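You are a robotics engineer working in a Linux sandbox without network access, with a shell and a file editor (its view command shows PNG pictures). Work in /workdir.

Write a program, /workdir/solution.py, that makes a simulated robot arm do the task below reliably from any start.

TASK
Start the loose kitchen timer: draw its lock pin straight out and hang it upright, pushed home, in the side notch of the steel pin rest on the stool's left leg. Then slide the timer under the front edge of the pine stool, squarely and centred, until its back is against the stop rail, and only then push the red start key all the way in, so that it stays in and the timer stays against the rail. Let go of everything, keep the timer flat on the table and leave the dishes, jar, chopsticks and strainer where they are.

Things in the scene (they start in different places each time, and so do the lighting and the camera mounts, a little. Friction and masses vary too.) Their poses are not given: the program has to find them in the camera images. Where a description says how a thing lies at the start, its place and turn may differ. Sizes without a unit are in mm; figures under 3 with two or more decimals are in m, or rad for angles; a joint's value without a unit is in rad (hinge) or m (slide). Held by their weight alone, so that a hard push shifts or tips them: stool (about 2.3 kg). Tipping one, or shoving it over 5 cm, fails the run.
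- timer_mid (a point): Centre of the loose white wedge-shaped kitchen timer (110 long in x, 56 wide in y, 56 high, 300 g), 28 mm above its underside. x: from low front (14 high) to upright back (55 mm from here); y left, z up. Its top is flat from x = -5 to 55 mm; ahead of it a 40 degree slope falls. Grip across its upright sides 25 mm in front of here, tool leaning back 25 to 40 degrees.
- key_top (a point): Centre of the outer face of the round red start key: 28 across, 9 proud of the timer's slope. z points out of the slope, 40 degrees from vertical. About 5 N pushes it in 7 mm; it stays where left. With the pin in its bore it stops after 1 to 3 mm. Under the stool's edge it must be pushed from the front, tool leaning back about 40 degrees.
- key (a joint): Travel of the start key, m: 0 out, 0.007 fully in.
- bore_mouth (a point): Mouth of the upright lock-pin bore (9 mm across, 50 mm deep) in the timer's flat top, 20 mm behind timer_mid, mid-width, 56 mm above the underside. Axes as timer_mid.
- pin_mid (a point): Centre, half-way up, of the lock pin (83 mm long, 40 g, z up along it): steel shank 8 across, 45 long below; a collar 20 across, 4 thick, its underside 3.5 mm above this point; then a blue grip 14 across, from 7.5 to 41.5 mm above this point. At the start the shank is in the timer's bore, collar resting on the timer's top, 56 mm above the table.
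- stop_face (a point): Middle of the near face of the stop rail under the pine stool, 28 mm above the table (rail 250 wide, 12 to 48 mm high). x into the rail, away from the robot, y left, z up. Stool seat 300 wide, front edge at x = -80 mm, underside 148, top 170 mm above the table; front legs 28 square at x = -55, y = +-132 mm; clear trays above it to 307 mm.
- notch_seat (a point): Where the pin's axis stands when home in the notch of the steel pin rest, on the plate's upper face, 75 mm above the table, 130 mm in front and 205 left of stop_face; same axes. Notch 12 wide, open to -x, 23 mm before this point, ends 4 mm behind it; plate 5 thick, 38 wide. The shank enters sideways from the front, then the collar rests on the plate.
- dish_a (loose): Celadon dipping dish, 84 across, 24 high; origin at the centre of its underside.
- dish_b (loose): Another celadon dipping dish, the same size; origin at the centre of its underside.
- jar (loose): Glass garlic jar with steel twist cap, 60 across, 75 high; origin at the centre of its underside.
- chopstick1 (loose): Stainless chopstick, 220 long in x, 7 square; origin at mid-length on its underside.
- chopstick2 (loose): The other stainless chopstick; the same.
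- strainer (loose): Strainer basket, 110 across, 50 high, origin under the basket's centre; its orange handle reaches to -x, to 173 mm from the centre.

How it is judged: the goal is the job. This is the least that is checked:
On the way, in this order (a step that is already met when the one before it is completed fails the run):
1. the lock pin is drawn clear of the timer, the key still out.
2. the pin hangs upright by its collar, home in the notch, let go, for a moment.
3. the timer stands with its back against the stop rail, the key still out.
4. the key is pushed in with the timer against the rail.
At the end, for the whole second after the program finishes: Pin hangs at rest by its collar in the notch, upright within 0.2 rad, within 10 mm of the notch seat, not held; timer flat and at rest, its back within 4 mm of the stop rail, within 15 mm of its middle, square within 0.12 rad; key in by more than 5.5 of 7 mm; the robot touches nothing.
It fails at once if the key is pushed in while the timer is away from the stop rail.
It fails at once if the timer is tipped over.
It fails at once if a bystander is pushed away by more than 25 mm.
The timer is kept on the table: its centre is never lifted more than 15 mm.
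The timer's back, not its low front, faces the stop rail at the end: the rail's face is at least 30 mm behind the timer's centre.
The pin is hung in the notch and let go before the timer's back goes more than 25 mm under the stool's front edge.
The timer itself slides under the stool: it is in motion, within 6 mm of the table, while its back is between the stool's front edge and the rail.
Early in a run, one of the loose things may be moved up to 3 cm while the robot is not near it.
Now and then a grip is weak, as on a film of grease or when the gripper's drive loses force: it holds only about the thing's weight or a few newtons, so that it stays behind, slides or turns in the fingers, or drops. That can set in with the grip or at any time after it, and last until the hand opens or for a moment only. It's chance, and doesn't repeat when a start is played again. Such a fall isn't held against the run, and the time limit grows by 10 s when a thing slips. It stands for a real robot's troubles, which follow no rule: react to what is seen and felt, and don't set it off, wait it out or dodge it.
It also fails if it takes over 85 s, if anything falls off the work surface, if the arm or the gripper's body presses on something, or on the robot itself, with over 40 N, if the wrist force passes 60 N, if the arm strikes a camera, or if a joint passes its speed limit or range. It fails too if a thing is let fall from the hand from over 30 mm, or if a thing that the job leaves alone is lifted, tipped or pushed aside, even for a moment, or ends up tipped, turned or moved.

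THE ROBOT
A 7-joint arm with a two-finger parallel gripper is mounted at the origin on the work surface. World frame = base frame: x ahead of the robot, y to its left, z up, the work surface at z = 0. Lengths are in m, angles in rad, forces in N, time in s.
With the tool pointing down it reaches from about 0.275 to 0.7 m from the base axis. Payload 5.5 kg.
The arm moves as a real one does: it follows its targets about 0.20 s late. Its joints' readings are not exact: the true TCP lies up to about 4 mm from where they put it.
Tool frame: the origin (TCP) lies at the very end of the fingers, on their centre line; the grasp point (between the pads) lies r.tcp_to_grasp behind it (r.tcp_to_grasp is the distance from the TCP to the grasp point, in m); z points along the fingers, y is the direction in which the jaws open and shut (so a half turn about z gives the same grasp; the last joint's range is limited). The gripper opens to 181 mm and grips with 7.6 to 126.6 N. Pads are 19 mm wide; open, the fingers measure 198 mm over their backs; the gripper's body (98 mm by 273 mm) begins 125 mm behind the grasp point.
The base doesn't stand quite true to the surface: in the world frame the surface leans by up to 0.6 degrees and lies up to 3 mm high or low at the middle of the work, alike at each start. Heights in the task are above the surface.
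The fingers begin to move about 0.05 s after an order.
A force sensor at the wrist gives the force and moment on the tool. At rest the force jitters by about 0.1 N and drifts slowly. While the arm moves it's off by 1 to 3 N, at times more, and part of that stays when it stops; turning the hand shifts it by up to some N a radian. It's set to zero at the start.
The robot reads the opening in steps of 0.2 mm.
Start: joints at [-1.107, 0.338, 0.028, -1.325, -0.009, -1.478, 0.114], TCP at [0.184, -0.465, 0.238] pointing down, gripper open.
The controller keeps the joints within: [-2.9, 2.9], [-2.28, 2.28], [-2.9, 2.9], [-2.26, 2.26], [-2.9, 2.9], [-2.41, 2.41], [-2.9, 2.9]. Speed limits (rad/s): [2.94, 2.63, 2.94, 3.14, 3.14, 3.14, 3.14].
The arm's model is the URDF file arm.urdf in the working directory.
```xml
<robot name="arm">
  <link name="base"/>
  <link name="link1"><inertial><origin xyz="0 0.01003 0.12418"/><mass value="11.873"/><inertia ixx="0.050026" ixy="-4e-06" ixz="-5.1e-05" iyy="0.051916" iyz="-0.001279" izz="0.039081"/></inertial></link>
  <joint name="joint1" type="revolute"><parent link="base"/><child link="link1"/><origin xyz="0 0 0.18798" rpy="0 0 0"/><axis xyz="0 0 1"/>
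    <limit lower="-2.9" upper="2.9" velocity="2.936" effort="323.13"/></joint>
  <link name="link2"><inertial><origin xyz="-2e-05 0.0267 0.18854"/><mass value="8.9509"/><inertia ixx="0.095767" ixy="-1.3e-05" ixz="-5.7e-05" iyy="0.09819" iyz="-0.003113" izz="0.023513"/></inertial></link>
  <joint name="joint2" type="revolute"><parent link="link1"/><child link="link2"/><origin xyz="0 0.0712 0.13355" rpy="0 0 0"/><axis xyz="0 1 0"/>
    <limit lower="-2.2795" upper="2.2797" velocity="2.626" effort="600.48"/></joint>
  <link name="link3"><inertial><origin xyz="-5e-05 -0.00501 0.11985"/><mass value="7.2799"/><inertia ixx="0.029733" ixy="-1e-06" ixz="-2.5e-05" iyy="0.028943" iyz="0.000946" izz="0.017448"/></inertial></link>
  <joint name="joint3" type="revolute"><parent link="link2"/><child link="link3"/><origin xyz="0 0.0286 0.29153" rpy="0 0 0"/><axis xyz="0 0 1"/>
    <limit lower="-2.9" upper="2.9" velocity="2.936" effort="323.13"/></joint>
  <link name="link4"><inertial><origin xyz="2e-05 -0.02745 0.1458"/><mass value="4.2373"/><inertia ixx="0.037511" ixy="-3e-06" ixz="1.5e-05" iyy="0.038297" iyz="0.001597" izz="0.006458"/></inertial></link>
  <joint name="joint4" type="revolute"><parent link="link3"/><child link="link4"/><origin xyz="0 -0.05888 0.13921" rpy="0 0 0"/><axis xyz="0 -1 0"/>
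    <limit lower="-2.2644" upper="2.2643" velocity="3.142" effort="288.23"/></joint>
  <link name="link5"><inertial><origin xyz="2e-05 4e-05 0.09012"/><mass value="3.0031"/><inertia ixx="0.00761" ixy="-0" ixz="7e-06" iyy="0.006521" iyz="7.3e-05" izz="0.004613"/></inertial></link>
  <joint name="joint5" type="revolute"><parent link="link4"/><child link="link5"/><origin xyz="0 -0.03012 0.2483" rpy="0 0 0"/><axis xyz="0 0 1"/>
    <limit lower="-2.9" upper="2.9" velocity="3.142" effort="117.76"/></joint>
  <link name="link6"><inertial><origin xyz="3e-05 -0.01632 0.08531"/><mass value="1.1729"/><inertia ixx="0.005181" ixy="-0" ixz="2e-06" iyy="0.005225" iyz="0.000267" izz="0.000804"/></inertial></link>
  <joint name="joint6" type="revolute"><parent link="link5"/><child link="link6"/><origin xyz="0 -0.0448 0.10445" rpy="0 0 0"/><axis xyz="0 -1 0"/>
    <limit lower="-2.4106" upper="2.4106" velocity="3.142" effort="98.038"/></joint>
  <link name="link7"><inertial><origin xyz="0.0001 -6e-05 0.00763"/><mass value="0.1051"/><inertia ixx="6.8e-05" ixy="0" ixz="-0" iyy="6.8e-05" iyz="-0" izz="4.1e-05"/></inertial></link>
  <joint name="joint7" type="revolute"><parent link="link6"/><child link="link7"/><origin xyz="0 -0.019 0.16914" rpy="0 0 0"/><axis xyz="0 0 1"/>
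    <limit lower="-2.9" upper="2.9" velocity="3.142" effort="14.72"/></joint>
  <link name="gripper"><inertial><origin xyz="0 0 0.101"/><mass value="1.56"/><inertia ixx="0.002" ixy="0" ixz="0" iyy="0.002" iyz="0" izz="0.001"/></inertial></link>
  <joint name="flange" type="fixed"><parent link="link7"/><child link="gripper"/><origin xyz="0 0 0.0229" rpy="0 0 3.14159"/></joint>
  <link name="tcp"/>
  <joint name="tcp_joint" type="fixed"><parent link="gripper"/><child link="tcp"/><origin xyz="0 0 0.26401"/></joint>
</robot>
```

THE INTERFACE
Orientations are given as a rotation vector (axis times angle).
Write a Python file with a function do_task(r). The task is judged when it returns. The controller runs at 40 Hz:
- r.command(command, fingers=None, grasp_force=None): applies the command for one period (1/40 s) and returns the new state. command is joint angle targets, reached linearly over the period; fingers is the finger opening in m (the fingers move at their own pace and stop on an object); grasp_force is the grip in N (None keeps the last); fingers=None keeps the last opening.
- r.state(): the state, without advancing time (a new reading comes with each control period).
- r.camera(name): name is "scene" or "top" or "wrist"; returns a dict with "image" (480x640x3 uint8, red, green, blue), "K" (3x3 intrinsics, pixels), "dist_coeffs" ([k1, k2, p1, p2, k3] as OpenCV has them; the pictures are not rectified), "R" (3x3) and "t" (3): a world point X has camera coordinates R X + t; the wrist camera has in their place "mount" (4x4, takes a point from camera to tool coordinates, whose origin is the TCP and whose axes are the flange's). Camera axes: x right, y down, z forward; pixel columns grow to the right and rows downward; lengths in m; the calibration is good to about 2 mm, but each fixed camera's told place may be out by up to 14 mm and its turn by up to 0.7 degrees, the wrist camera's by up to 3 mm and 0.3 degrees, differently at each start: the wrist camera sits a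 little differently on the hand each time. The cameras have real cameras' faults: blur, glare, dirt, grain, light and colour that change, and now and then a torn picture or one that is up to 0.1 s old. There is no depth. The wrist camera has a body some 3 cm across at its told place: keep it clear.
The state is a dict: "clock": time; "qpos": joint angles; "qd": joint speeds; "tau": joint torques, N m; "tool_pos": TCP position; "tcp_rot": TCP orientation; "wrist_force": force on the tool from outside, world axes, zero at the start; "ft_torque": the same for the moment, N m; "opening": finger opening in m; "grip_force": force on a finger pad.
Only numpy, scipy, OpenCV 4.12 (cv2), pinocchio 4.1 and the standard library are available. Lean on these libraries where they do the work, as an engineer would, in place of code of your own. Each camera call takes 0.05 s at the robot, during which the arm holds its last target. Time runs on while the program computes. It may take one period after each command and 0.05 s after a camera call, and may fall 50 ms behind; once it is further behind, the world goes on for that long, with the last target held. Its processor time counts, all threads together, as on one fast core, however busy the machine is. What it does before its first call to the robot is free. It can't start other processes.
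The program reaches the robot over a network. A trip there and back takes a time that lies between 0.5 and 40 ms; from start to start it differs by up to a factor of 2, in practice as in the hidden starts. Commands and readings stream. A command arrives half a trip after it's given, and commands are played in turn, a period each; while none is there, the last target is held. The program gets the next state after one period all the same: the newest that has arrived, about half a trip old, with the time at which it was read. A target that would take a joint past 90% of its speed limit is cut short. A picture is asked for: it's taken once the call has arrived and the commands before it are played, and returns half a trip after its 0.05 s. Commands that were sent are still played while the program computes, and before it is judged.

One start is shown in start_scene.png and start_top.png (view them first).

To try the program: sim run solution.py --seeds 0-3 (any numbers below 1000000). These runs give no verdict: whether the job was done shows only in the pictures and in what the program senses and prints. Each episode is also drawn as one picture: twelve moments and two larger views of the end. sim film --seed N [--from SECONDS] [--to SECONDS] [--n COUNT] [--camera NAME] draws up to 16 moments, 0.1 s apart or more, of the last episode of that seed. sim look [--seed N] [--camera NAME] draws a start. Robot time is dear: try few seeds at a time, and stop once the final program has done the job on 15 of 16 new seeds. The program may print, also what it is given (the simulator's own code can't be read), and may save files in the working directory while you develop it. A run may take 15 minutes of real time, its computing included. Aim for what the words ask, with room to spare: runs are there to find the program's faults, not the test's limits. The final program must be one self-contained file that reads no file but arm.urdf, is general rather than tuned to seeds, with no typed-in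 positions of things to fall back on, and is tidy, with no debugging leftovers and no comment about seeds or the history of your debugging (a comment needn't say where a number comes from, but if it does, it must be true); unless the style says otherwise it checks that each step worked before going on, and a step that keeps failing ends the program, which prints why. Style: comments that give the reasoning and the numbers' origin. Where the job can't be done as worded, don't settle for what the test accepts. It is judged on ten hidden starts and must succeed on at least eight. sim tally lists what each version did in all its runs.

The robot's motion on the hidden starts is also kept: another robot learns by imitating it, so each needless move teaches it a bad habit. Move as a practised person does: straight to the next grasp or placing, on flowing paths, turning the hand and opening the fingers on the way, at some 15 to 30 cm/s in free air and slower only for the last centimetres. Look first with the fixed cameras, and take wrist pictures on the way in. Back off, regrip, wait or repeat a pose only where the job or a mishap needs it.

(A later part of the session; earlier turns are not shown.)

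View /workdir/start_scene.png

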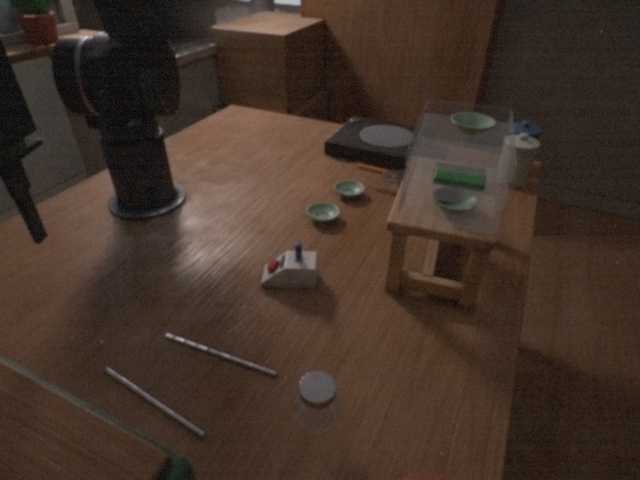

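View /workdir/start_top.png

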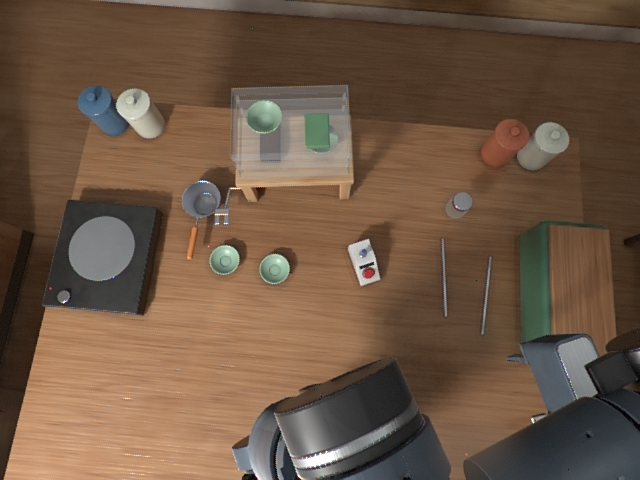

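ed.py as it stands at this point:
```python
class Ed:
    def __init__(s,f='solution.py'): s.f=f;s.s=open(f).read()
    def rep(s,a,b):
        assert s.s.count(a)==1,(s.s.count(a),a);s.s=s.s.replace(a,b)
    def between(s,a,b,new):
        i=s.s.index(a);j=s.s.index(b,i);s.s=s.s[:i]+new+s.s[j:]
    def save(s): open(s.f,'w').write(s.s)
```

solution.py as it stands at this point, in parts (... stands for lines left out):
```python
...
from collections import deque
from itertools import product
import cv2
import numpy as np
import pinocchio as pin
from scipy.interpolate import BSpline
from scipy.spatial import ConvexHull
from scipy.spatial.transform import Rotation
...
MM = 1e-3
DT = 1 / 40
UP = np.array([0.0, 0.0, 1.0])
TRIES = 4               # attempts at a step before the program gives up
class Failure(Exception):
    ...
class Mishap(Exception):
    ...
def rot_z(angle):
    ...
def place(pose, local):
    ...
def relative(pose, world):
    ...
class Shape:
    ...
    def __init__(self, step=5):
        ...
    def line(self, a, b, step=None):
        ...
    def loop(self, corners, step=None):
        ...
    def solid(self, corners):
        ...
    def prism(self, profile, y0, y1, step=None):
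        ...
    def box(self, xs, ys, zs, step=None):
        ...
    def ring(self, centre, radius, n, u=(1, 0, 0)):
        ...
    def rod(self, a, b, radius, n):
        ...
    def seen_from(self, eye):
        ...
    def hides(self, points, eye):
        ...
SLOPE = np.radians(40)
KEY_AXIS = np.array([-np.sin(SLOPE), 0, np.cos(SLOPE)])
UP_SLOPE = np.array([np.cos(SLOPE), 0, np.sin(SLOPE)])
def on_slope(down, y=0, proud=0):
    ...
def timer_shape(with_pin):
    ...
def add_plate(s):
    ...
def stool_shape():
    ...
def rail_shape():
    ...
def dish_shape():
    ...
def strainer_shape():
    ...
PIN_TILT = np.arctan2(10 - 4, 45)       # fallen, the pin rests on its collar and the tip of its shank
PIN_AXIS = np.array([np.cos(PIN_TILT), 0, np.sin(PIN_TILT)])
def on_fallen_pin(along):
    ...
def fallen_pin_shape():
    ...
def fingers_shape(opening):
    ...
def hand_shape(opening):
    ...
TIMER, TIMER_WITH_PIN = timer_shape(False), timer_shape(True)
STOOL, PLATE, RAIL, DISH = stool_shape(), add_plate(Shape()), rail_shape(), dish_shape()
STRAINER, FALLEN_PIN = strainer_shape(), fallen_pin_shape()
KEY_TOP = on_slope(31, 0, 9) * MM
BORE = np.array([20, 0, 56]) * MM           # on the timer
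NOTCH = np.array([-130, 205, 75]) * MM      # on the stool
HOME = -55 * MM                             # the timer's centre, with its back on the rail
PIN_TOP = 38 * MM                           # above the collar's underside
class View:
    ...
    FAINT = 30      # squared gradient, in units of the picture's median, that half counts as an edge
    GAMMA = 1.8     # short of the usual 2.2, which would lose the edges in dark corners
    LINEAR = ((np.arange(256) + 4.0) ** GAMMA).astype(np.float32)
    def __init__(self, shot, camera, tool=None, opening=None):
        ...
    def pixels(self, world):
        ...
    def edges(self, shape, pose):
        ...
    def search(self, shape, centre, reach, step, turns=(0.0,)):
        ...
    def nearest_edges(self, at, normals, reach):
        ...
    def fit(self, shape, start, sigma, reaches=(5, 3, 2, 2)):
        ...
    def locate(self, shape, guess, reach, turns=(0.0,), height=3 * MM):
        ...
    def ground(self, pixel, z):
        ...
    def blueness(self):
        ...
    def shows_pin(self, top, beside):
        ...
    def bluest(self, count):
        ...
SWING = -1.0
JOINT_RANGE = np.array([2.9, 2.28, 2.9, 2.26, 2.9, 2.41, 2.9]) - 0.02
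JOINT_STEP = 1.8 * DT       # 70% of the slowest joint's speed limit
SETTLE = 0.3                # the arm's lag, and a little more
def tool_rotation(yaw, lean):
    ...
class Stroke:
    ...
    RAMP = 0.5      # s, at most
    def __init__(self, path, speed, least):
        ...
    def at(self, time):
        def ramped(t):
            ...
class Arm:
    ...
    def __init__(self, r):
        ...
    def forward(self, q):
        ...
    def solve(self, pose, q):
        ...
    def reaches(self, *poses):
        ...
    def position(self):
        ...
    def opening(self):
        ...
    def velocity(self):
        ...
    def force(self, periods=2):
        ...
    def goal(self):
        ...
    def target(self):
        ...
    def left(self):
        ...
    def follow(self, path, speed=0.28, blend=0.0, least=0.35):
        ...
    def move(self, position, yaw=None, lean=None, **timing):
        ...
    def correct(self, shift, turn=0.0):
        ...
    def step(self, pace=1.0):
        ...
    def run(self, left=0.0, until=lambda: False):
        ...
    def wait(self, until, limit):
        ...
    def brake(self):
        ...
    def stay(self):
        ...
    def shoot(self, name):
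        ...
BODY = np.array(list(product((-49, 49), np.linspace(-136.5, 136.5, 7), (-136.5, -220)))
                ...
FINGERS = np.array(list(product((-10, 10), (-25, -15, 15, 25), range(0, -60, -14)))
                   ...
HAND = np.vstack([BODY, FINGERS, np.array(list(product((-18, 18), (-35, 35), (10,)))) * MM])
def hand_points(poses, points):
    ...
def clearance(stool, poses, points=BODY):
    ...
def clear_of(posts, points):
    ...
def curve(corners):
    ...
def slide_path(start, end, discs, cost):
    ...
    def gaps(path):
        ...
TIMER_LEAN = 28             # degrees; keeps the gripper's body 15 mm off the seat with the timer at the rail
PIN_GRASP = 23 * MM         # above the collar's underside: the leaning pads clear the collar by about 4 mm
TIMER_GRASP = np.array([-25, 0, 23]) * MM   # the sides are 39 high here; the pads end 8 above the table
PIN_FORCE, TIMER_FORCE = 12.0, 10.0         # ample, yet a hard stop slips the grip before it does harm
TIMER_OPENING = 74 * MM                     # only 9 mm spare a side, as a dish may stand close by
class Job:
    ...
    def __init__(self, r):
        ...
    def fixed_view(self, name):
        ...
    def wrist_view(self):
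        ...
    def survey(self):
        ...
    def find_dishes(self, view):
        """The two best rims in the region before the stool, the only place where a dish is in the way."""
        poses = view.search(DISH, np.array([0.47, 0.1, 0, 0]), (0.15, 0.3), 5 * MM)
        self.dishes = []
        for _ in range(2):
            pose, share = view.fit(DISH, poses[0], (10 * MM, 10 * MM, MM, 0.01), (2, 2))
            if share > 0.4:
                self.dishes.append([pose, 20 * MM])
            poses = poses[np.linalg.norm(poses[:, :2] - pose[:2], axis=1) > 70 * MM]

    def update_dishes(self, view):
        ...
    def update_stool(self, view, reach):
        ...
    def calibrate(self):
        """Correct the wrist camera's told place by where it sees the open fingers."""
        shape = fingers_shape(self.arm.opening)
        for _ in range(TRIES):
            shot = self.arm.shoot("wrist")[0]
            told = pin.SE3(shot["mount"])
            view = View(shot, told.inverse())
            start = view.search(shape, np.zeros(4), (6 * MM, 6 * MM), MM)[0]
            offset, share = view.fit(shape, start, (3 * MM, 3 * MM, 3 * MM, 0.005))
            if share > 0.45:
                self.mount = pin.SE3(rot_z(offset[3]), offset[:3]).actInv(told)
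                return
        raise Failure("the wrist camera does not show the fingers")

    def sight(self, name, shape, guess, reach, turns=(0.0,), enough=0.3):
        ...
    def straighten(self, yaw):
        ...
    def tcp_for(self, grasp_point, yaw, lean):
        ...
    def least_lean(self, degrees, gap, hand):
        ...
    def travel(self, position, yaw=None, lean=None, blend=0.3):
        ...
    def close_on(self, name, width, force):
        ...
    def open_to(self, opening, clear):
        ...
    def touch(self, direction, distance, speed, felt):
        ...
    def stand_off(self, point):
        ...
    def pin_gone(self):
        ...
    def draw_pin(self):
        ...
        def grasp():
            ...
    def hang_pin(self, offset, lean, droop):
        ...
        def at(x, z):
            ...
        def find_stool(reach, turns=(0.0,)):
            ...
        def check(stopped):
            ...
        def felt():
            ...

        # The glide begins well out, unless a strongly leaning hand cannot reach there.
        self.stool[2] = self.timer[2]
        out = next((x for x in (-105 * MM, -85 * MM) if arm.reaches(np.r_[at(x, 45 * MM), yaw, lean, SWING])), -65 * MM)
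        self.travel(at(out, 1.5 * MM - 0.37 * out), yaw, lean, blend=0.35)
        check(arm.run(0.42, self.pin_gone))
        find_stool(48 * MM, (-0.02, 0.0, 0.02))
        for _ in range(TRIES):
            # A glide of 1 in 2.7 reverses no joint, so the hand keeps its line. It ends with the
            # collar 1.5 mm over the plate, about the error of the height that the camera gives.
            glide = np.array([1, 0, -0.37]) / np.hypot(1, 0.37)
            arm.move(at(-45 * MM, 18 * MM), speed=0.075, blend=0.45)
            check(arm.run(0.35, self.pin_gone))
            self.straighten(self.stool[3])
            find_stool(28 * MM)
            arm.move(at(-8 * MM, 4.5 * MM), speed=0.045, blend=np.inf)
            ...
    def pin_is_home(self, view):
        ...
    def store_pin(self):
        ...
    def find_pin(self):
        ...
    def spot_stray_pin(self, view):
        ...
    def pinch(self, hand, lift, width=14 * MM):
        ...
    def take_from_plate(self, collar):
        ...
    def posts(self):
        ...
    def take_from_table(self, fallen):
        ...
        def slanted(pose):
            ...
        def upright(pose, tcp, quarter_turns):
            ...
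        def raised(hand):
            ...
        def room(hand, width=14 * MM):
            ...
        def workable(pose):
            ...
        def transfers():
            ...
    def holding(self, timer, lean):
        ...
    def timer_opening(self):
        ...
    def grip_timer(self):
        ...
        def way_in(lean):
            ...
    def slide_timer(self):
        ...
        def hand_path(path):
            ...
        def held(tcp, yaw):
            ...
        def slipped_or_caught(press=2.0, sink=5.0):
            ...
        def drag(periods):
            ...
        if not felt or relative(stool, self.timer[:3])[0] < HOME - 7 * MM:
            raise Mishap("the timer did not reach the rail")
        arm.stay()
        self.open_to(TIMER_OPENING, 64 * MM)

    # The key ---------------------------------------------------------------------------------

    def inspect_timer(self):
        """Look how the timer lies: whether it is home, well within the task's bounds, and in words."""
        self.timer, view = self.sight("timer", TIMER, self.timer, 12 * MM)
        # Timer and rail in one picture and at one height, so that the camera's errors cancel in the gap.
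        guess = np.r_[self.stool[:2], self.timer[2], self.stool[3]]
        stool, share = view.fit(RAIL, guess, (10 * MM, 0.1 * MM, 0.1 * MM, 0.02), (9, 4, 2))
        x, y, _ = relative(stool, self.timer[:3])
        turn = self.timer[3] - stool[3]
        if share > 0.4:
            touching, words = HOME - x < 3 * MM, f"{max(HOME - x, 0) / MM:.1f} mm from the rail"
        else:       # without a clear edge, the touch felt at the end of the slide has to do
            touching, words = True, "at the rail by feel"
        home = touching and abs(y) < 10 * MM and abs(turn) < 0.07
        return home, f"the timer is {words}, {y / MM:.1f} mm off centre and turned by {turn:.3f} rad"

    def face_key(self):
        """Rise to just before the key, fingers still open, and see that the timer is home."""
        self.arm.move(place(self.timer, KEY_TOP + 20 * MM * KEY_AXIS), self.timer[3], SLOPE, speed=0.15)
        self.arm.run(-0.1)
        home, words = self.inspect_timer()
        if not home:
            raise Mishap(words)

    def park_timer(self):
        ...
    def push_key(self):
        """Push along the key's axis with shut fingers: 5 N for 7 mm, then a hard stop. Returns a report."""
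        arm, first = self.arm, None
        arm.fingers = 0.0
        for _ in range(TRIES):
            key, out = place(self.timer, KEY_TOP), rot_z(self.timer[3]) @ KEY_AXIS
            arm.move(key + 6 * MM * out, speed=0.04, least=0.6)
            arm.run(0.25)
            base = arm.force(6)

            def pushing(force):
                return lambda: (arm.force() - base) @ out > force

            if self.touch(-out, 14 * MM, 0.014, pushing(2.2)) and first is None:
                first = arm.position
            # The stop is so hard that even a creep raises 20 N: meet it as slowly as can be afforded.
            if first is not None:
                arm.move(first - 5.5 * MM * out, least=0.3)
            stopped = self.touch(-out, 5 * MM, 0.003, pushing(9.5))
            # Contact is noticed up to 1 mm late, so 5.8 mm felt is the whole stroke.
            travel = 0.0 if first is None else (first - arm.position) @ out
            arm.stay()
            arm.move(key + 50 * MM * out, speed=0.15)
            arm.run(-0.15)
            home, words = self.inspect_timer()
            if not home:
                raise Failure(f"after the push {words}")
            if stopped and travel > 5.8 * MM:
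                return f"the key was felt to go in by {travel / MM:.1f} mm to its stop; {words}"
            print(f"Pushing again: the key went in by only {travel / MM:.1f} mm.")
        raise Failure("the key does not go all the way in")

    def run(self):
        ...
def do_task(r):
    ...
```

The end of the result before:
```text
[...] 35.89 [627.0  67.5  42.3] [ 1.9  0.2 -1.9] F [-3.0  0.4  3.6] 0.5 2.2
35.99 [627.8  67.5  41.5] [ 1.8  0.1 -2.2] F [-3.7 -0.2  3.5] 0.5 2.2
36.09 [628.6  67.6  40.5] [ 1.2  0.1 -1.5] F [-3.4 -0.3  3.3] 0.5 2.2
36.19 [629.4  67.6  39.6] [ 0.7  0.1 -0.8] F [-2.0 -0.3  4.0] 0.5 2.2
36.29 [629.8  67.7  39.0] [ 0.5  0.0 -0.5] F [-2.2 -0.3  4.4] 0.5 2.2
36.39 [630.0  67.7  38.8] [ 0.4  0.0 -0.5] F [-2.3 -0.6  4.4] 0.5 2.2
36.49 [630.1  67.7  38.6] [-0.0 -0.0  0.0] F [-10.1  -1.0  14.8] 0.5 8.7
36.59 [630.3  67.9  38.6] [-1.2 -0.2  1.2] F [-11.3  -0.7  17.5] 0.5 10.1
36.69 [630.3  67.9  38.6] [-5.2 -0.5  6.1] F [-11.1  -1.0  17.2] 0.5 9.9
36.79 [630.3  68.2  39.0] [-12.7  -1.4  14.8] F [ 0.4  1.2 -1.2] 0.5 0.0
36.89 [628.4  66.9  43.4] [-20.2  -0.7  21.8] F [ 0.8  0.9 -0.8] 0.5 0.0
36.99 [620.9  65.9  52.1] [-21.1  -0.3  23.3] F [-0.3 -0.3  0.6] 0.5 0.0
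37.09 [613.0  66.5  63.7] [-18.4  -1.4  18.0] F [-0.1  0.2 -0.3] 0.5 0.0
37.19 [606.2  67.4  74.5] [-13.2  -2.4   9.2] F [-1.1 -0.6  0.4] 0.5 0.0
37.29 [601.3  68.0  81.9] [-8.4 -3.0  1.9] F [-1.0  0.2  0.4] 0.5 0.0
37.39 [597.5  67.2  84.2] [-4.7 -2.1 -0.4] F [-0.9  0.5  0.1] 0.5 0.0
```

```bash
cd /workdir && cat > e5.py <<'E'
from ed import Ed
e=Ed()
e.rep('''    def inspect_timer(self):
        """Look how the timer lies: whether it is home, well within the task's bounds, and in words."""
''','''    def inspect_timer(self, touches):
        """Look how the timer lies, the rail having been felt so many times: whether it is home, and in words."""
''')
e.rep('''        if share > 0.4:
            touching, words = HOME - x < 3 * MM,''','''        # The gap may read up to 3 mm too wide. A second touch at the same place outweighs that.
        allowed = 3 * MM if touches == 1 else 6 * MM
        if share > 0.4:
            touching, words = HOME - x < allowed,''')
e.rep('''    def face_key(self):''','''    def face_key(self, touches):''')
e.rep('''        home, words = self.inspect_timer()
        if not home:
            raise Mishap''','''        home, words = self.inspect_timer(touches)
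        if not home:
            raise Mishap''')
e.rep('''        for _ in range(TRIES):
            try:
                self.slide_timer()
                return self.face_key()''','''        touches = 0
        for _ in range(TRIES):
            try:
                self.slide_timer()
                touches += 1
                return self.face_key(touches)''')
e.rep('''self.inspect_timer()''','''self.inspect_timer(touches=2)     # the push pressed it on the rail again''')
e.rep("A second touch at the same place outweighs that.","A second touch outweighs such a reading.")
e.save()
E
python e5.py; python -m pyflakes solution.py; awk 'length>120' solution.py; sed -n '1095,$p' solution.py
```

```bash
cd /workdir && md5sum solution.py && sim run solution.py --seeds 200-203
```

```text
                raise Mishap("the pin slipped out of the fingers")
            self.open_to(width + 16 * MM, width + 12 * MM)
            arm.move(raised(put)[:3], speed=0.15)
            arm.run(0.25)
            arm.fingers = 100 * MM      # out of the camera's way
            arm.run(-SETTLE)
            fallen, _ = self.sight("pin", FALLEN_PIN, spot, 20 * MM, np.arange(-3, 4) * 0.1)
        hand = slanted(fallen)
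        self.pinch(hand, 90 * MM)
        in_tool = (hand[:3] - place(fallen, on_fallen_pin(0) * MM)) @ tool_rotation(hand[3], tipped)
        return tool_rotation(self.pin_yaw, lean) @ in_tool, lean, 3 * MM

    # The timer -------------------------------------------------------------------------------

    def holding(self, timer, lean):
        """Hand pose that grips the timer."""
        return np.r_[self.tcp_for(place(timer, TIMER_GRASP), timer[3], lean), timer[3], lean, SWING]

    def timer_opening(self):
        """The usual opening, or up to 10 mm less where a finger, 8 thick, would come near a dish."""
        backs = place(self.timer, np.array(list(product((-45, -25), (-45, 45), (0,)))) * MM)
        room = min((np.linalg.norm(backs - pose[:3], axis=1).min() - 42 * MM for pose, _ in self.dishes), default=1)
        return TIMER_OPENING - 2 * np.clip(4 * MM - room, 0, 5 * MM)

    def grip_timer(self):
        """Come down in front of the timer and level out, so that the slide carries on the same way.

        Returns the wrist's force reading with nothing touched.
        """
        arm = self.arm

        def way_in(lean):
            """Hand poses on the way in; the last of the lean is taken while coming down."""
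            grip = self.holding(self.timer, lean)
            above, near, low = (grip + np.r_[rot_z(grip[3]) @ (x * MM, 0, z * MM), 0, 0, 0]
                                for x, z in ((-25, 85), (-22, 46), (-16, 4)))
            above[4] = max(lean - 0.12, self.least_lean(0, 25 * MM, lambda a: np.r_[above[:4], a]))
            return above, near, low, grip

        # Turned askew near the stool, the wide gripper needs more lean to clear the seat.
        # Very near the base the arm cannot give the full lean, and takes the rest while sliding.
        lean = self.least_lean(TIMER_LEAN, 12 * MM, lambda a: self.holding(self.timer, a))
        while lean > 0.2 and not arm.reaches(*way_in(lean)):
            lean -= 0.05
        above, near, _, _ = way_in(lean)
        arm.fingers = TIMER_OPENING
        self.travel(above[:3], *above[3:5])
        arm.run(0.45)
        self.update_dishes(self.wrist_view())
        arm.move(near[:3], lean=lean, speed=0.1, blend=0.45)
        arm.run(0.25)
        self.timer, _ = self.sight("timer", TIMER, self.timer, 36 * MM, (-0.1, 0.0, 0.1))
        anew = way_in(lean)[1]
        along, across, _ = (anew - near)[:3] @ rot_z(anew[3])
        if abs(along) > 15 * MM or abs(across) > 10 * MM:
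            # It has been moved since the pin was drawn: line up again before going any lower.
            arm.move(anew[:3] + 10 * MM * UP, anew[3], speed=0.1, blend=np.inf)
            arm.run(-0.1)
            self.timer, _ = self.sight("timer", TIMER, self.timer, 16 * MM)
        arm.fingers = self.timer_opening()
        arm.follow(curve([arm.goal, *way_in(lean)[2:]]), speed=0.1, blend=np.inf)
        base = arm.force(6)
        if arm.run(-0.25, lambda: np.linalg.norm(arm.force() - base) > 8):
            raise Mishap("a finger bumped into something beside the timer")
        base = arm.force(3)
        self.close_on("timer", 56 * MM, TIMER_FORCE)
        return base

    def slide_timer(self):
        """Slide the timer round to the stool's centre line, then straight in until the rail is felt."""
        arm, stool = self.arm, self.stool
        base = self.grip_timer()
        hand, width, ahead = arm.goal, arm.opening, rot_z(stool[3])[:, 0]
        offset = relative(self.timer, hand[:3])

        def hand_path(path):
            yaws = stool[3] + path[:, 2]
            centres = place(stool, np.c_[path[:, :2], np.zeros(len(path))])[:, :2]
            xy = centres + offset[0] * np.c_[np.cos(yaws), np.sin(yaws)]
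            leans = np.interp(np.linspace(0, 1, len(path)), (0, 0.7), (hand[4], max(hand[4], np.radians(TIMER_LEAN))))
            return np.c_[xy, np.full(len(path), hand[2]), yaws, leans, np.full(len(path), SWING)]

        def held(tcp, yaw):
            """Where the timer is if it has not slipped."""
            return np.r_[(tcp - rot_z(yaw) @ offset)[:2], self.timer[2], yaw]

        def slipped_or_caught(press=2.0, sink=5.0):
            """Called each period: track the timer, trim the hand's height, and tell of trouble."""
            force = arm.force() - base
            self.timer = held(arm.position, arm.target[3])
            # The table is not quite level and the arm is stiff. To keep the timer lightly on it,
            # rise when pressing it down and sink when carrying its weight.
            arm.origin[2] += np.clip(force[2] - press, -sink, 5) * 0.35 * MM * DT
            return abs(arm.opening - width) > 3 * MM or np.hypot(*force[:2]) > 6 + 0.6 * max(force[2], 0)

        def drag(periods):
            """Force against the slide, less the friction of any pressing on the table."""
            force = arm.force(periods) - base
            return -force @ ahead - 0.25 * max(force[2], 0)

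        discs = [(-55 * MM, y * MM, 19 * MM) for y in (-132, 132)]      # the front legs
        discs += [(*relative(stool, pose[:3])[:2], 42 * MM + doubt) for pose, doubt in self.dishes]
        start = np.r_[relative(stool, self.timer[:3])[:2], hand[3] - stool[3]]
        path = slide_path(start, max(start[0], HOME - 10 * MM), np.array(discs),
                          lambda p: 10 * max(0.0, 12 * MM - clearance(stool, hand_path(p))))
        arm.follow(hand_path(path), speed=0.15)
        if arm.run(0.6, slipped_or_caught):
            raise Mishap("the timer slipped or caught on something")
        # Sliding along the timer's sides changes neither opening nor force by much, so look.
        view = self.wrist_view()
        R = view.tool.rotation
        guess = held(view.tool.translation, np.arctan2(R[1, 0], R[0, 0]))
        seen, share = view.locate(TIMER, guess, 40 * MM, height=MM)
        slip = relative(guess, seen[:3])[0] if share > 0.3 else 0.0
        if not -5 * MM < slip < 9 * MM:     # lagging, it would bring the gripper too near the seat
            self.timer = seen
            raise Mishap("the timer slid in the fingers")
        offset[0] -= slip
        arm.correct(-slip * ahead)
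        if arm.run(0.25, lambda: slipped_or_caught(0, 0)):
            raise Mishap("the timer slipped or caught on something")
        # The stool itself gives way at about 5 N, so the rail is known by half of that.
        sliding = min(drag(8), 2.0)
        felt = self.touch(ahead, HOME + 4 * MM - path[-1, 0], 0.012,
                          lambda: slipped_or_caught(0, 0) or drag(3) > sliding + 2.5)
        if not felt or relative(stool, self.timer[:3])[0] < HOME - 7 * MM:
            raise Mishap("the timer did not reach the rail")
        arm.stay()
        self.open_to(TIMER_OPENING, 64 * MM)

    # The key ---------------------------------------------------------------------------------

    def inspect_timer(self, touches):
        """Look how the timer lies, the rail having been felt so many times: whether it is home, and in words."""
        self.timer, view = self.sight("timer", TIMER, self.timer, 12 * MM)
        # Timer and rail in one picture and at one height, so that the camera's errors cancel in the gap.
        guess = np.r_[self.stool[:2], self.timer[2], self.stool[3]]
        stool, share = view.fit(RAIL, guess, (10 * MM, 0.1 * MM, 0.1 * MM, 0.02), (9, 4, 2))
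        x, y, _ = relative(stool, self.timer[:3])
        turn = self.timer[3] - stool[3]
        # The gap may read up to 3 mm too wide. A second touch outweighs such a reading.
        allowed = 3 * MM if touches == 1 else 6 * MM
        if share > 0.4:
            touching, words = HOME - x < allowed, f"{max(HOME - x, 0) / MM:.1f} mm from the rail"
        else:       # without a clear edge, the touch felt at the end of the slide has to do
            touching, words = True, "at the rail by feel"
        home = touching and abs(y) < 10 * MM and abs(turn) < 0.07
        return home, f"the timer is {words}, {y / MM:.1f} mm off centre and turned by {turn:.3f} rad"

    def face_key(self, touches):
        """Rise to just before the key, fingers still open, and see that the timer is home."""
        self.arm.move(place(self.timer, KEY_TOP + 20 * MM * KEY_AXIS), self.timer[3], SLOPE, speed=0.15)
        self.arm.run(-0.1)
        home, words = self.inspect_timer(touches)
        if not home:
            raise Mishap(words)

    def park_timer(self):
        """Bring the timer to the rail; if it slips, let go, find it where it lagged and go on from there."""
        touches = 0
        for _ in range(TRIES):
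            try:
                self.slide_timer()
                touches += 1
                return self.face_key(touches)
            except Mishap as mishap:
                print(f"Gripping the timer again: {mishap}.")
                self.arm.brake()
                self.open_to(TIMER_OPENING + 10 * MM, TIMER_OPENING)
                behind = self.timer - np.r_[rot_z(self.timer[3])[:, 0] * 40 * MM, 0]
                self.stand_off(behind[:3])
                self.timer, view = self.sight("timer", TIMER, behind, 100 * MM, np.arange(-4, 5) * 0.1)
                self.update_stool(view, 24 * MM)
        raise Failure("the timer could not be brought to the rail")

    def push_key(self):
        """Push along the key's axis with shut fingers: 5 N for 7 mm, then a hard stop. Returns a report."""
        arm, first = self.arm, None
        arm.fingers = 0.0
        for _ in range(TRIES):
            key, out = place(self.timer, KEY_TOP), rot_z(self.timer[3]) @ KEY_AXIS
            arm.move(key + 6 * MM * out, speed=0.04, least=0.6)
            arm.run(0.25)
            base = arm.force(6)

            def pushing(force):
                return lambda: (arm.force() - base) @ out > force

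            if self.touch(-out, 14 * MM, 0.014, pushing(2.2)) and first is None:
                first = arm.position
            # The stop is so hard that even a creep raises 20 N: meet it as slowly as can be afforded.
            if first is not None:
                arm.move(first - 5.5 * MM * out, least=0.3)
            stopped = self.touch(-out, 5 * MM, 0.003, pushing(9.5))
            # Contact is noticed up to 1 mm late, so 5.8 mm felt is the whole stroke.
            travel = 0.0 if first is None else (first - arm.position) @ out
            arm.stay()
            arm.move(key + 50 * MM * out, speed=0.15)
            arm.run(-0.15)
            home, words = self.inspect_timer(touches=2)     # the push pressed it on the rail again
            if not home:
                raise Failure(f"after the push {words}")
            if stopped and travel > 5.8 * MM:
                return f"the key was felt to go in by {travel / MM:.1f} mm to its stop; {words}"
            print(f"Pushing again: the key went in by only {travel / MM:.1f} mm.")
        raise Failure("the key does not go all the way in")

    def run(self):
        self.calibrate()
        self.survey()
        self.store_pin()
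        self.park_timer()
        report = self.push_key()
        print(f"Done: the pin hangs in its notch; {report}.")


def do_task(r):
    try:
        Job(r).run()
    except (Failure, Mishap) as failure:
        print("Stopped:", failure)
```

```text
c458458ef210f0964ef1b5e3d6f6c735  solution.py
seed 200: ran (21.77 s, 0.2 s of it while the program computed)
  peaks (forces smoothed over 0.04 s; joint_speed as a share of its limit): {'wrist_N': 17.44, 'joint_speed': 0.38}
  printed:
    Done: the pin hangs in its notch; the key was felt to go in by 6.7 mm to its stop; the timer is 0.0 mm from the rail, 0.6 mm off centre and turned by 0.002 rad.
seed 201: ran (22.4 s, 0.21 s of it while the program computed)
  peaks (forces smoothed over 0.04 s; joint_speed as a share of its limit): {'wrist_N': 17.47, 'joint_speed': 0.41}
  printed:
    Done: the pin hangs in its notch; the key was felt to go in by 6.8 mm to its stop; the timer is 0.0 mm from the rail, 0.4 mm off centre and turned by -0.001 rad.
seed 202: ran (21.07 s, 0.17 s of it while the program computed)
  peaks (forces smoothed over 0.04 s; joint_speed as a share of its limit): {'wrist_N': 15.52, 'joint_speed': 0.4}
  printed:
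    Done: the pin hangs in its notch; the key was felt to go in by 6.9 mm to its stop; the timer is 0.0 mm from the rail, 0.5 mm off centre and turned by 0.009 rad.
seed 203: ran (22.69 s, 0.16 s of it while the program computed)
  peaks (forces smoothed over 0.04 s; joint_speed as a share of its limit): {'wrist_N': 17.63, 'joint_speed': 0.39}
  printed:
    Done: the pin hangs in its notch; the key was felt to go in by 6.9 mm to its stop; the timer is 0.0 mm from the rail, -0.7 mm off centre and turned by -0.001 rad.
seed 200 drawn, picture: /workdir/pics/film_74_200.png
seed 201 drawn, picture: /workdir/pics/film_74_201.png
seed 202 drawn, picture: /workdir/pics/film_74_202.png
seed 203 drawn, picture: /workdir/pics/film_74_203.png
4 run
```

```bash
cd /workdir && sim run solution.py --seeds 204-207; sim run solution.py --seeds 208-211
```

```text
seed 204: ran (24.17 s, 0.18 s of it while the program computed)
  peaks (forces smoothed over 0.04 s; joint_speed as a share of its limit): {'wrist_N': 19.15, 'joint_speed': 0.36}
  printed:
    Done: the pin hangs in its notch; the key was felt to go in by 6.6 mm to its stop; the timer is 0.0 mm from the rail, 0.5 mm off centre and turned by -0.005 rad.
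seed 205: ran (21.96 s, 0.2 s of it while the program computed)
  peaks (forces smoothed over 0.04 s; joint_speed as a share of its limit): {'wrist_N': 25.77, 'joint_speed': 0.43}
  printed:
    Done: the pin hangs in its notch; the key was felt to go in by 6.8 mm to its stop; the timer is 0.0 mm from the rail, 0.6 mm off centre and turned by -0.002 rad.
seed 206: ran (23.53 s, 0.17 s of it while the program computed)
  peaks (forces smoothed over 0.04 s; joint_speed as a share of its limit): {'wrist_N': 17.23, 'joint_speed': 0.5}
  printed:
    Done: the pin hangs in its notch; the key was felt to go in by 7.1 mm to its stop; the timer is 0.0 mm from the rail, 1.6 mm off centre and turned by 0.006 rad.
seed 207: ran (23.3 s, 0.23 s of it while the program computed)
  peaks (forces smoothed over 0.04 s; joint_speed as a share of its limit): {'wrist_N': 22.37, 'joint_speed': 0.41}
  printed:
    Done: the pin hangs in its notch; the key was felt to go in by 7.0 mm to its stop; the timer is 0.0 mm from the rail, 0.5 mm off centre and turned by 0.004 rad.
seed 204 drawn, picture: /workdir/pics/film_78_204.png
seed 205 drawn, picture: /workdir/pics/film_78_205.png
seed 206 drawn, picture: /workdir/pics/film_78_206.png
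seed 207 drawn, picture: /workdir/pics/film_78_207.png
4 run
seed 208: ran (22.09 s, 0.2 s of it while the program computed)
  peaks (forces smoothed over 0.04 s; joint_speed as a share of its limit): {'wrist_N': 25.97, 'joint_speed': 0.42}
  printed:
    Done: the pin hangs in its notch; the key was felt to go in by 6.8 mm to its stop; the timer is 0.0 mm from the rail, 0.4 mm off centre and turned by -0.001 rad.
seed 209: ran (21.52 s, 0.18 s of it while the program computed)
  peaks (forces smoothed over 0.04 s; joint_speed as a share of its limit): {'wrist_N': 21.08, 'joint_speed': 0.49}
  printed:
    Done: the pin hangs in its notch; the key was felt to go in by 6.9 mm to its stop; the timer is 0.0 mm from the rail, 1.1 mm off centre and turned by -0.000 rad.
seed 210: ran (22.03 s, 0.19 s of it while the program computed)
  peaks (forces smoothed over 0.04 s; joint_speed as a share of its limit): {'wrist_N': 20.23, 'joint_speed': 0.45}
  printed:
    Done: the pin hangs in its notch; the key was felt to go in by 6.7 mm to its stop; the timer is 0.5 mm from the rail, 1.1 mm off centre and turned by -0.007 rad.
seed 211: ran (21.5 s, 0.28 s of it while the program computed)
  peaks (forces smoothed over 0.04 s; joint_speed as a share of its limit): {'wrist_N': 30.24, 'joint_speed': 0.4}
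  printed:
    Done: the pin hangs in its notch; the key was felt to go in by 6.5 mm to its stop; the timer is 0.0 mm from the rail, 1.3 mm off centre and turned by -0.001 rad.
seed 208 drawn, picture: /workdir/pics/film_82_208.png
seed 209 drawn, picture: /workdir/pics/film_82_209.png
seed 210 drawn, picture: /workdir/pics/film_82_210.png
seed 211 drawn, picture: /workdir/pics/film_82_211.png
4 run
```

```bash
cd /workdir && sim run solution.py --seeds 212-215; sim tally; python - <<'E'
import cv2,glob,numpy as np
W=[];T=[]
for s in range(200,216):
    im=cv2.imread(sorted(glob.glob(f'pics/film_*_{s}.png'))[-1])
    w=im[675:1025,0:450].copy();t=cv2.resize(im[735:985,680:1060],None,fx=1.25,fy=1.25,interpolation=cv2.INTER_CUBIC)
    for a in(w,t):cv2.putText(a,str(s),(5,40),0,.7,(0,255,255),2)
    W.append(w);T.append(t)
for n,L in(('w',W),('t',T)): cv2.imwrite(f'd/end_{n}.png',np.vstack([np.hstack(L[i:i+4]) for i in range(0,16,4)]))
E
```

View /workdir/d/end_w.png

View /workdir/d/end_t.png

```text
seed 212: ran (23.19 s, 0.17 s of it while the program computed)
  peaks (forces smoothed over 0.04 s; joint_speed as a share of its limit): {'wrist_N': 17.0, 'joint_speed': 0.38}
  printed:
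    Done: the pin hangs in its notch; the key was felt to go in by 6.8 mm to its stop; the timer is 0.0 mm from the rail, 0.8 mm off centre and turned by 0.013 rad.
seed 213: ran (21.88 s, 0.2 s of it while the program computed)
  peaks (forces smoothed over 0.04 s; joint_speed as a share of its limit): {'wrist_N': 22.73, 'joint_speed': 0.38}
  printed:
    Done: the pin hangs in its notch; the key was felt to go in by 7.0 mm to its stop; the timer is 0.0 mm from the rail, 0.8 mm off centre and turned by -0.000 rad.
seed 214: ran (23.08 s, 0.19 s of it while the program computed)
  peaks (forces smoothed over 0.04 s; joint_speed as a share of its limit): {'wrist_N': 22.2, 'joint_speed': 0.4}
  printed:
    Done: the pin hangs in its notch; the key was felt to go in by 6.9 mm to its stop; the timer is 0.0 mm from the rail, 0.6 mm off centre and turned by -0.005 rad.
seed 215: ran (21.42 s, 0.18 s of it while the program computed)
  peaks (forces smoothed over 0.04 s; joint_speed as a share of its limit): {'wrist_N': 20.02, 'joint_speed': 0.35}
  printed:
    Done: the pin hangs in its notch; the key was felt to go in by 6.7 mm to its stop; the timer is 0.0 mm from the rail, 1.3 mm off centre and turned by -0.001 rad.
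seed 212 drawn, picture: /workdir/pics/film_86_212.png
seed 213 drawn, picture: /workdir/pics/film_86_213.png
seed 214 drawn, picture: /workdir/pics/film_86_214.png
seed 215 drawn, picture: /workdir/pics/film_86_215.png
4 run
versions 1-9: 52 runs
version 10, t.py: 4 runs, on seeds 100-101,105,107; peak wrist force 27 N, highest fall 63 mm, largest shift of a thing to be left alone 0 mm
version 11, t.py: 3 runs, on seeds 105,107,111; peak wrist force 21 N, highest fall 57 mm, largest shift of a thing to be left alone 0 mm
version 12, t.py: 2 runs, on seeds 104,110; peak wrist force 23 N, highest fall 2 mm, largest shift of a thing to be left alone 0 mm
version 13, t.py: 1 runs, on seeds 111; peak wrist force 20 N, highest fall 54 mm, largest shift of a thing to be left alone 0 mm
version 14, t.py: 1 runs, on seeds 102; peak wrist force 19 N, highest fall 1 mm, largest shift of a thing to be left alone 0 mm
version 15, t.py: 1 runs, on seeds 120; peak wrist force 19 N, highest fall 0 mm, largest shift of a thing to be left alone 0 mm
version 16, t.py: 2 runs, on seeds 121-122; peak wrist force 18 N, highest fall 0 mm, largest shift of a thing to be left alone 0 mm
version 17, t.py: 1 runs, on seeds 123; peak wrist force 20 N, highest fall 2 mm, largest shift of a thing to be left alone 0 mm
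version 18, t.py: 1 runs, on seeds 124; peak wrist force 3 N, highest fall 53 mm, largest shift of a thing to be left alone 1 mm
version 19, t.py: 1 runs, on seeds 125; peak wrist force 25 N, highest fall 1 mm, largest shift of a thing to be left alone 0 mm
version 20, t.py: 1 runs, on seeds 124; peak wrist force 20 N, highest fall 62 mm, largest shift of a thing to be left alone 1 mm
version 21, solution.py as it stands: 16 runs, on seeds 200-215; peak wrist force 30 N, highest fall 1 mm, largest shift of a thing to be left alone 0 mm
```

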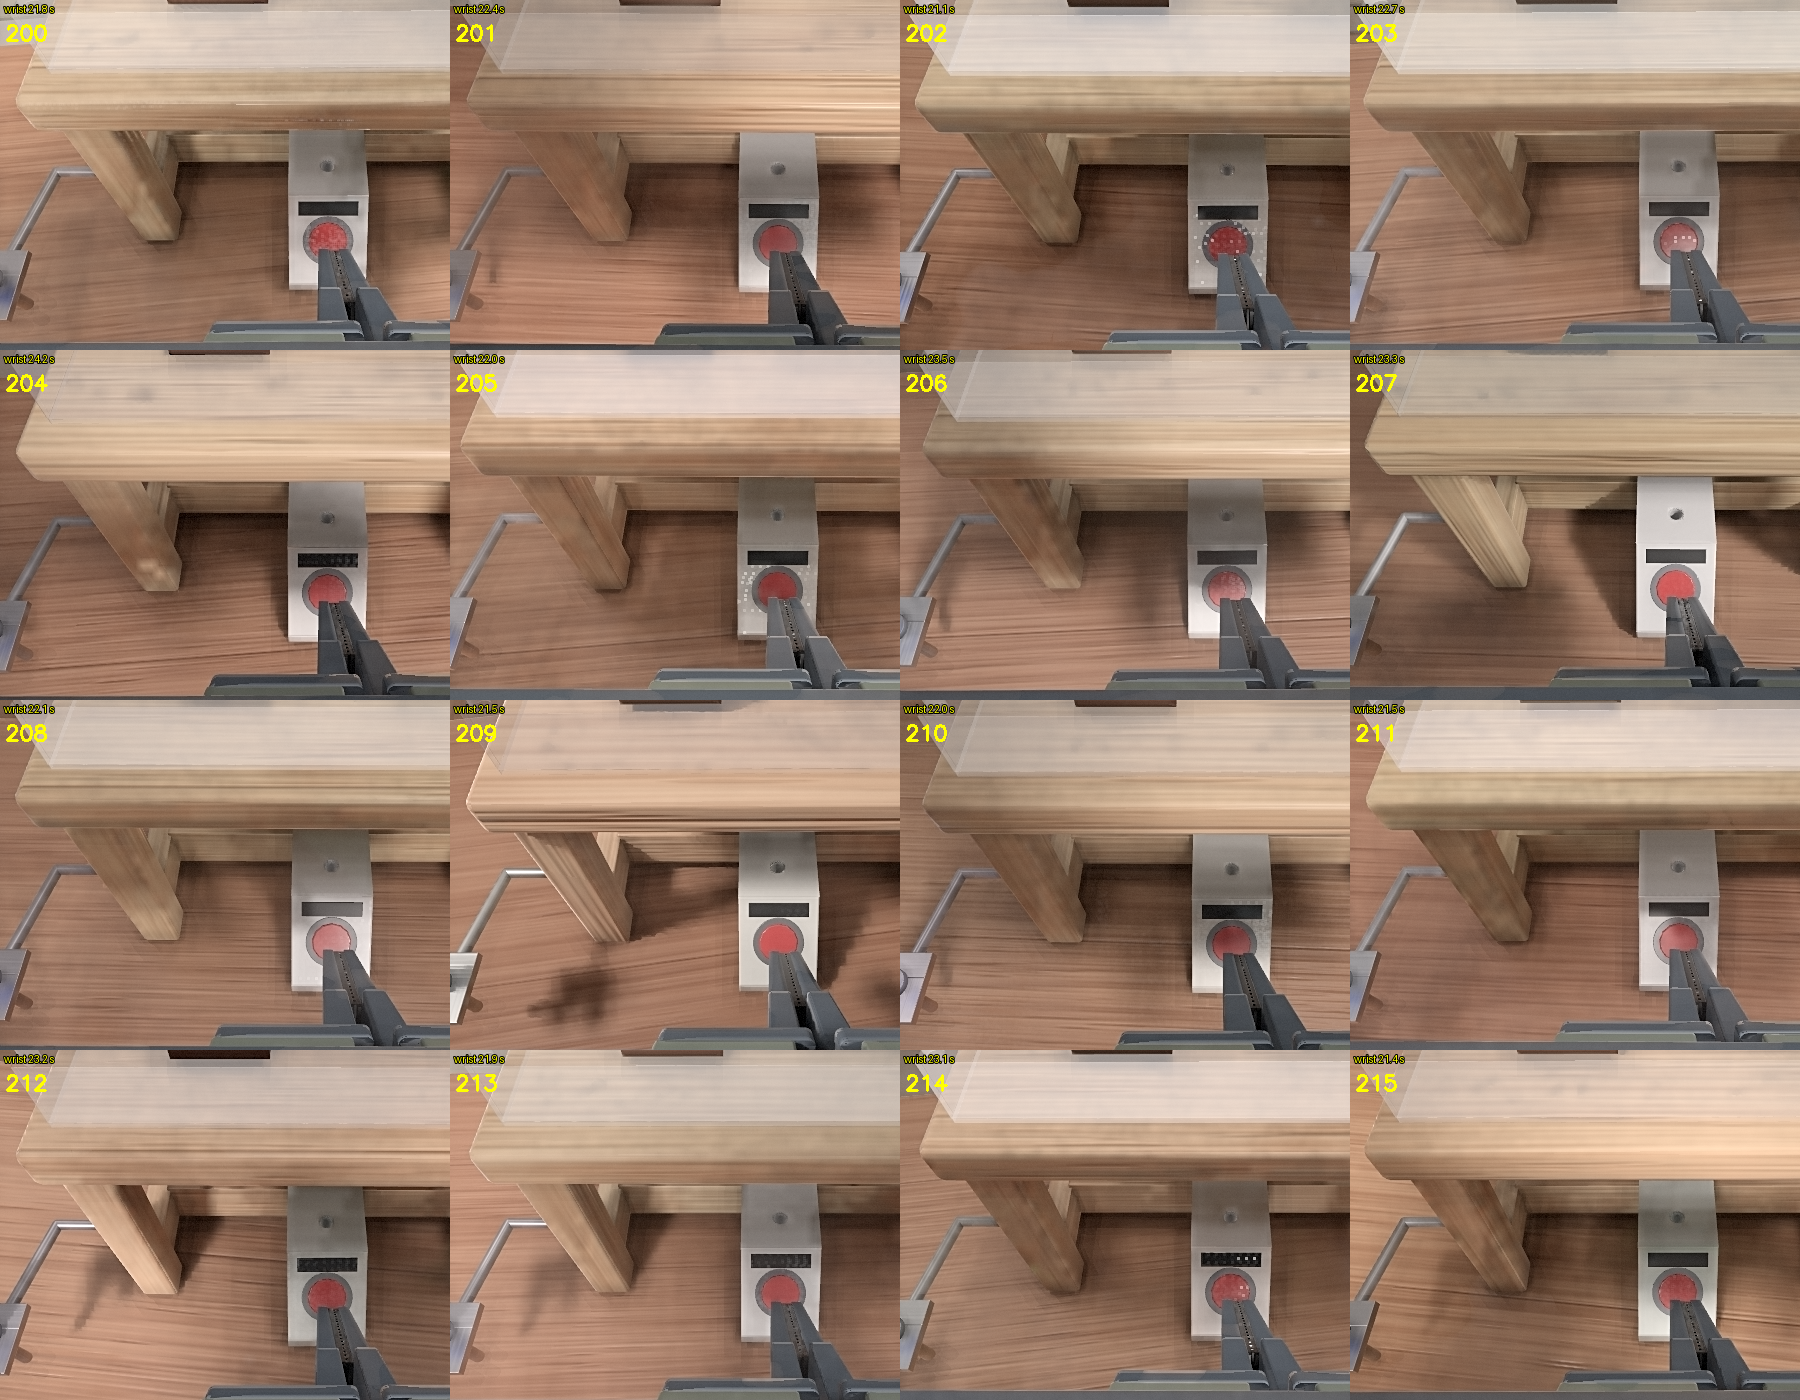

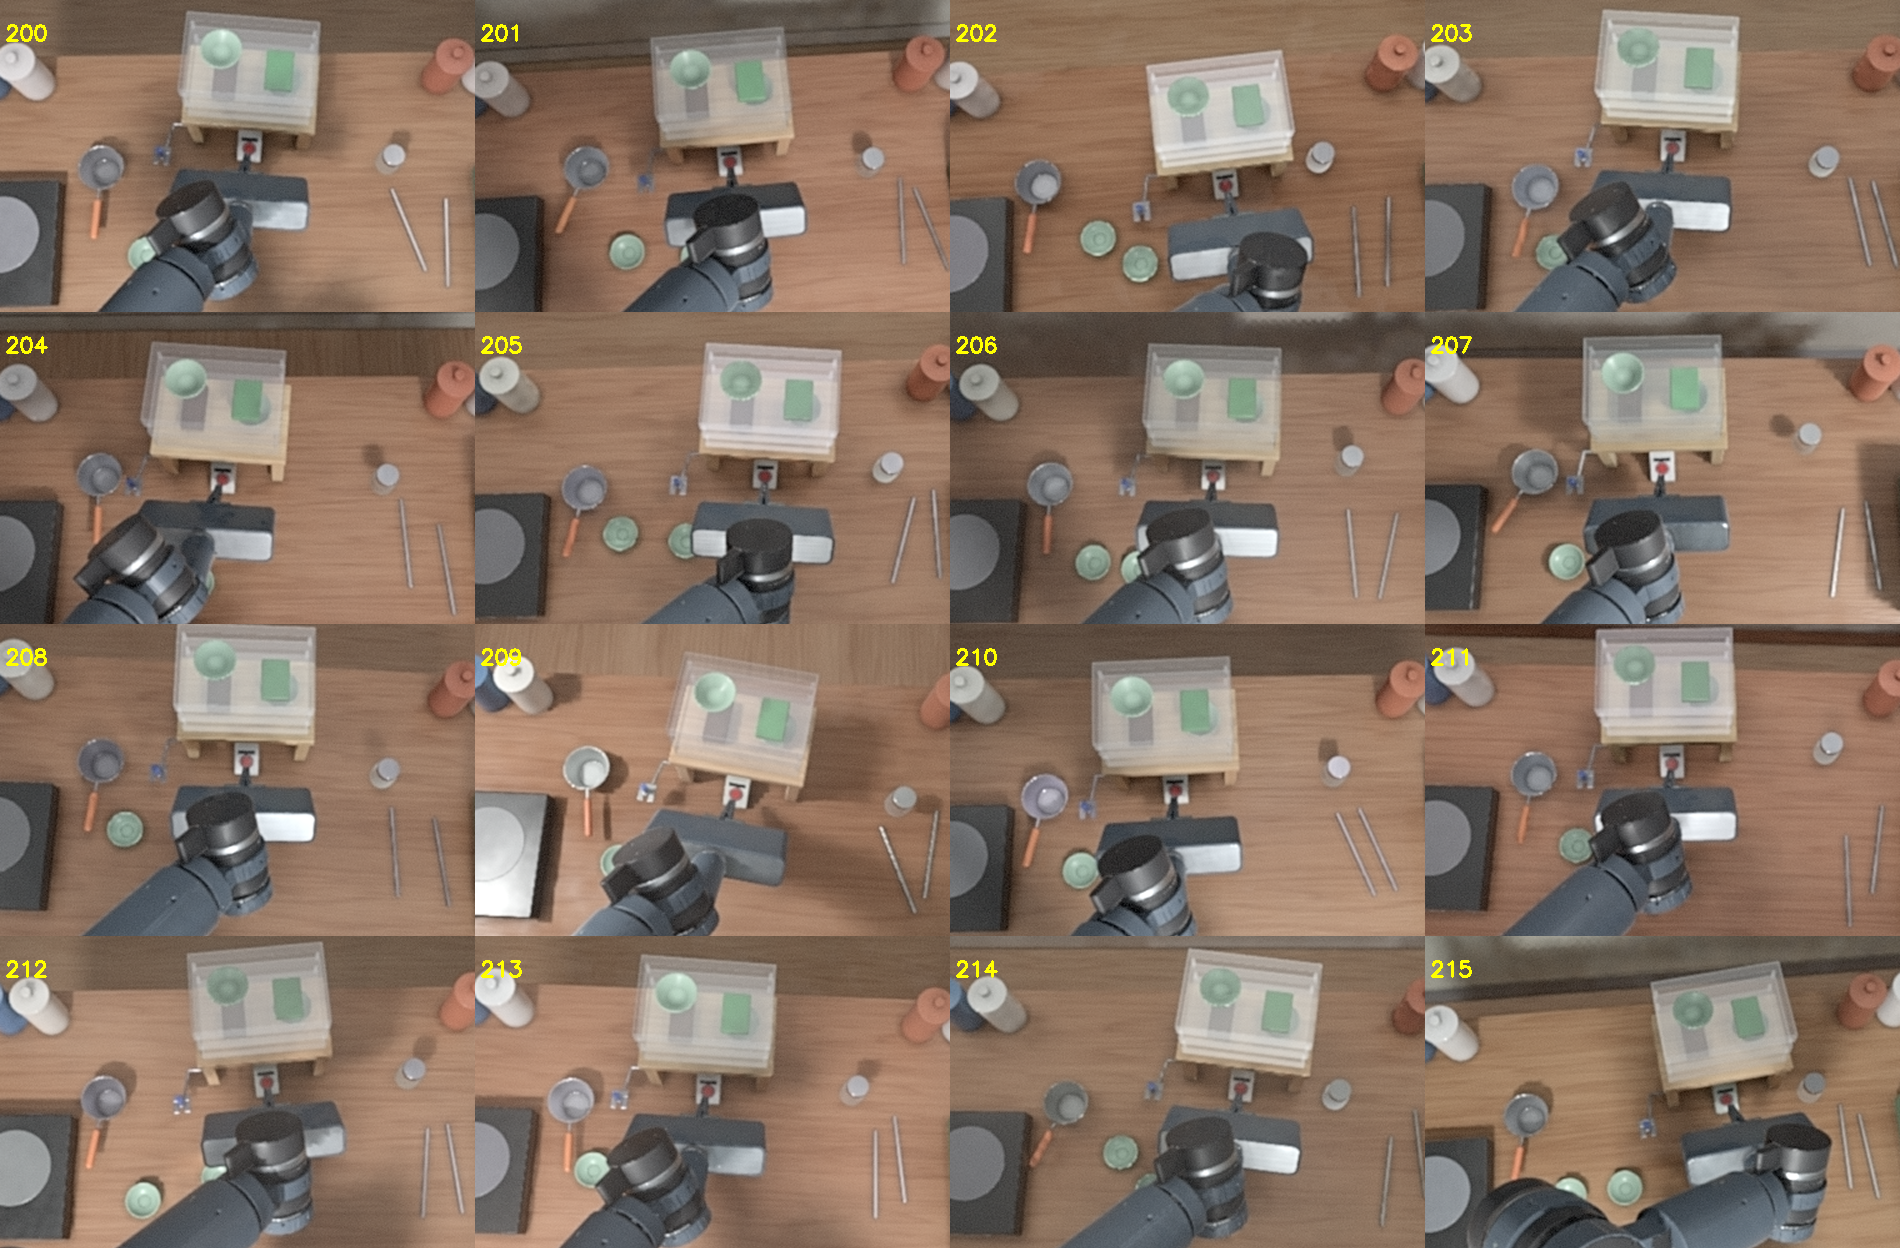

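```bash
cd /workdir && md5sum solution.py && python -m pyflakes solution.py; grep -niE "seed|debug|todo|open\(|pickle|imwrite" solution.py; grep -c "print(" solution.py
```

```text
c458458ef210f0964ef1b5e3d6f6c735  solution.py
6
```

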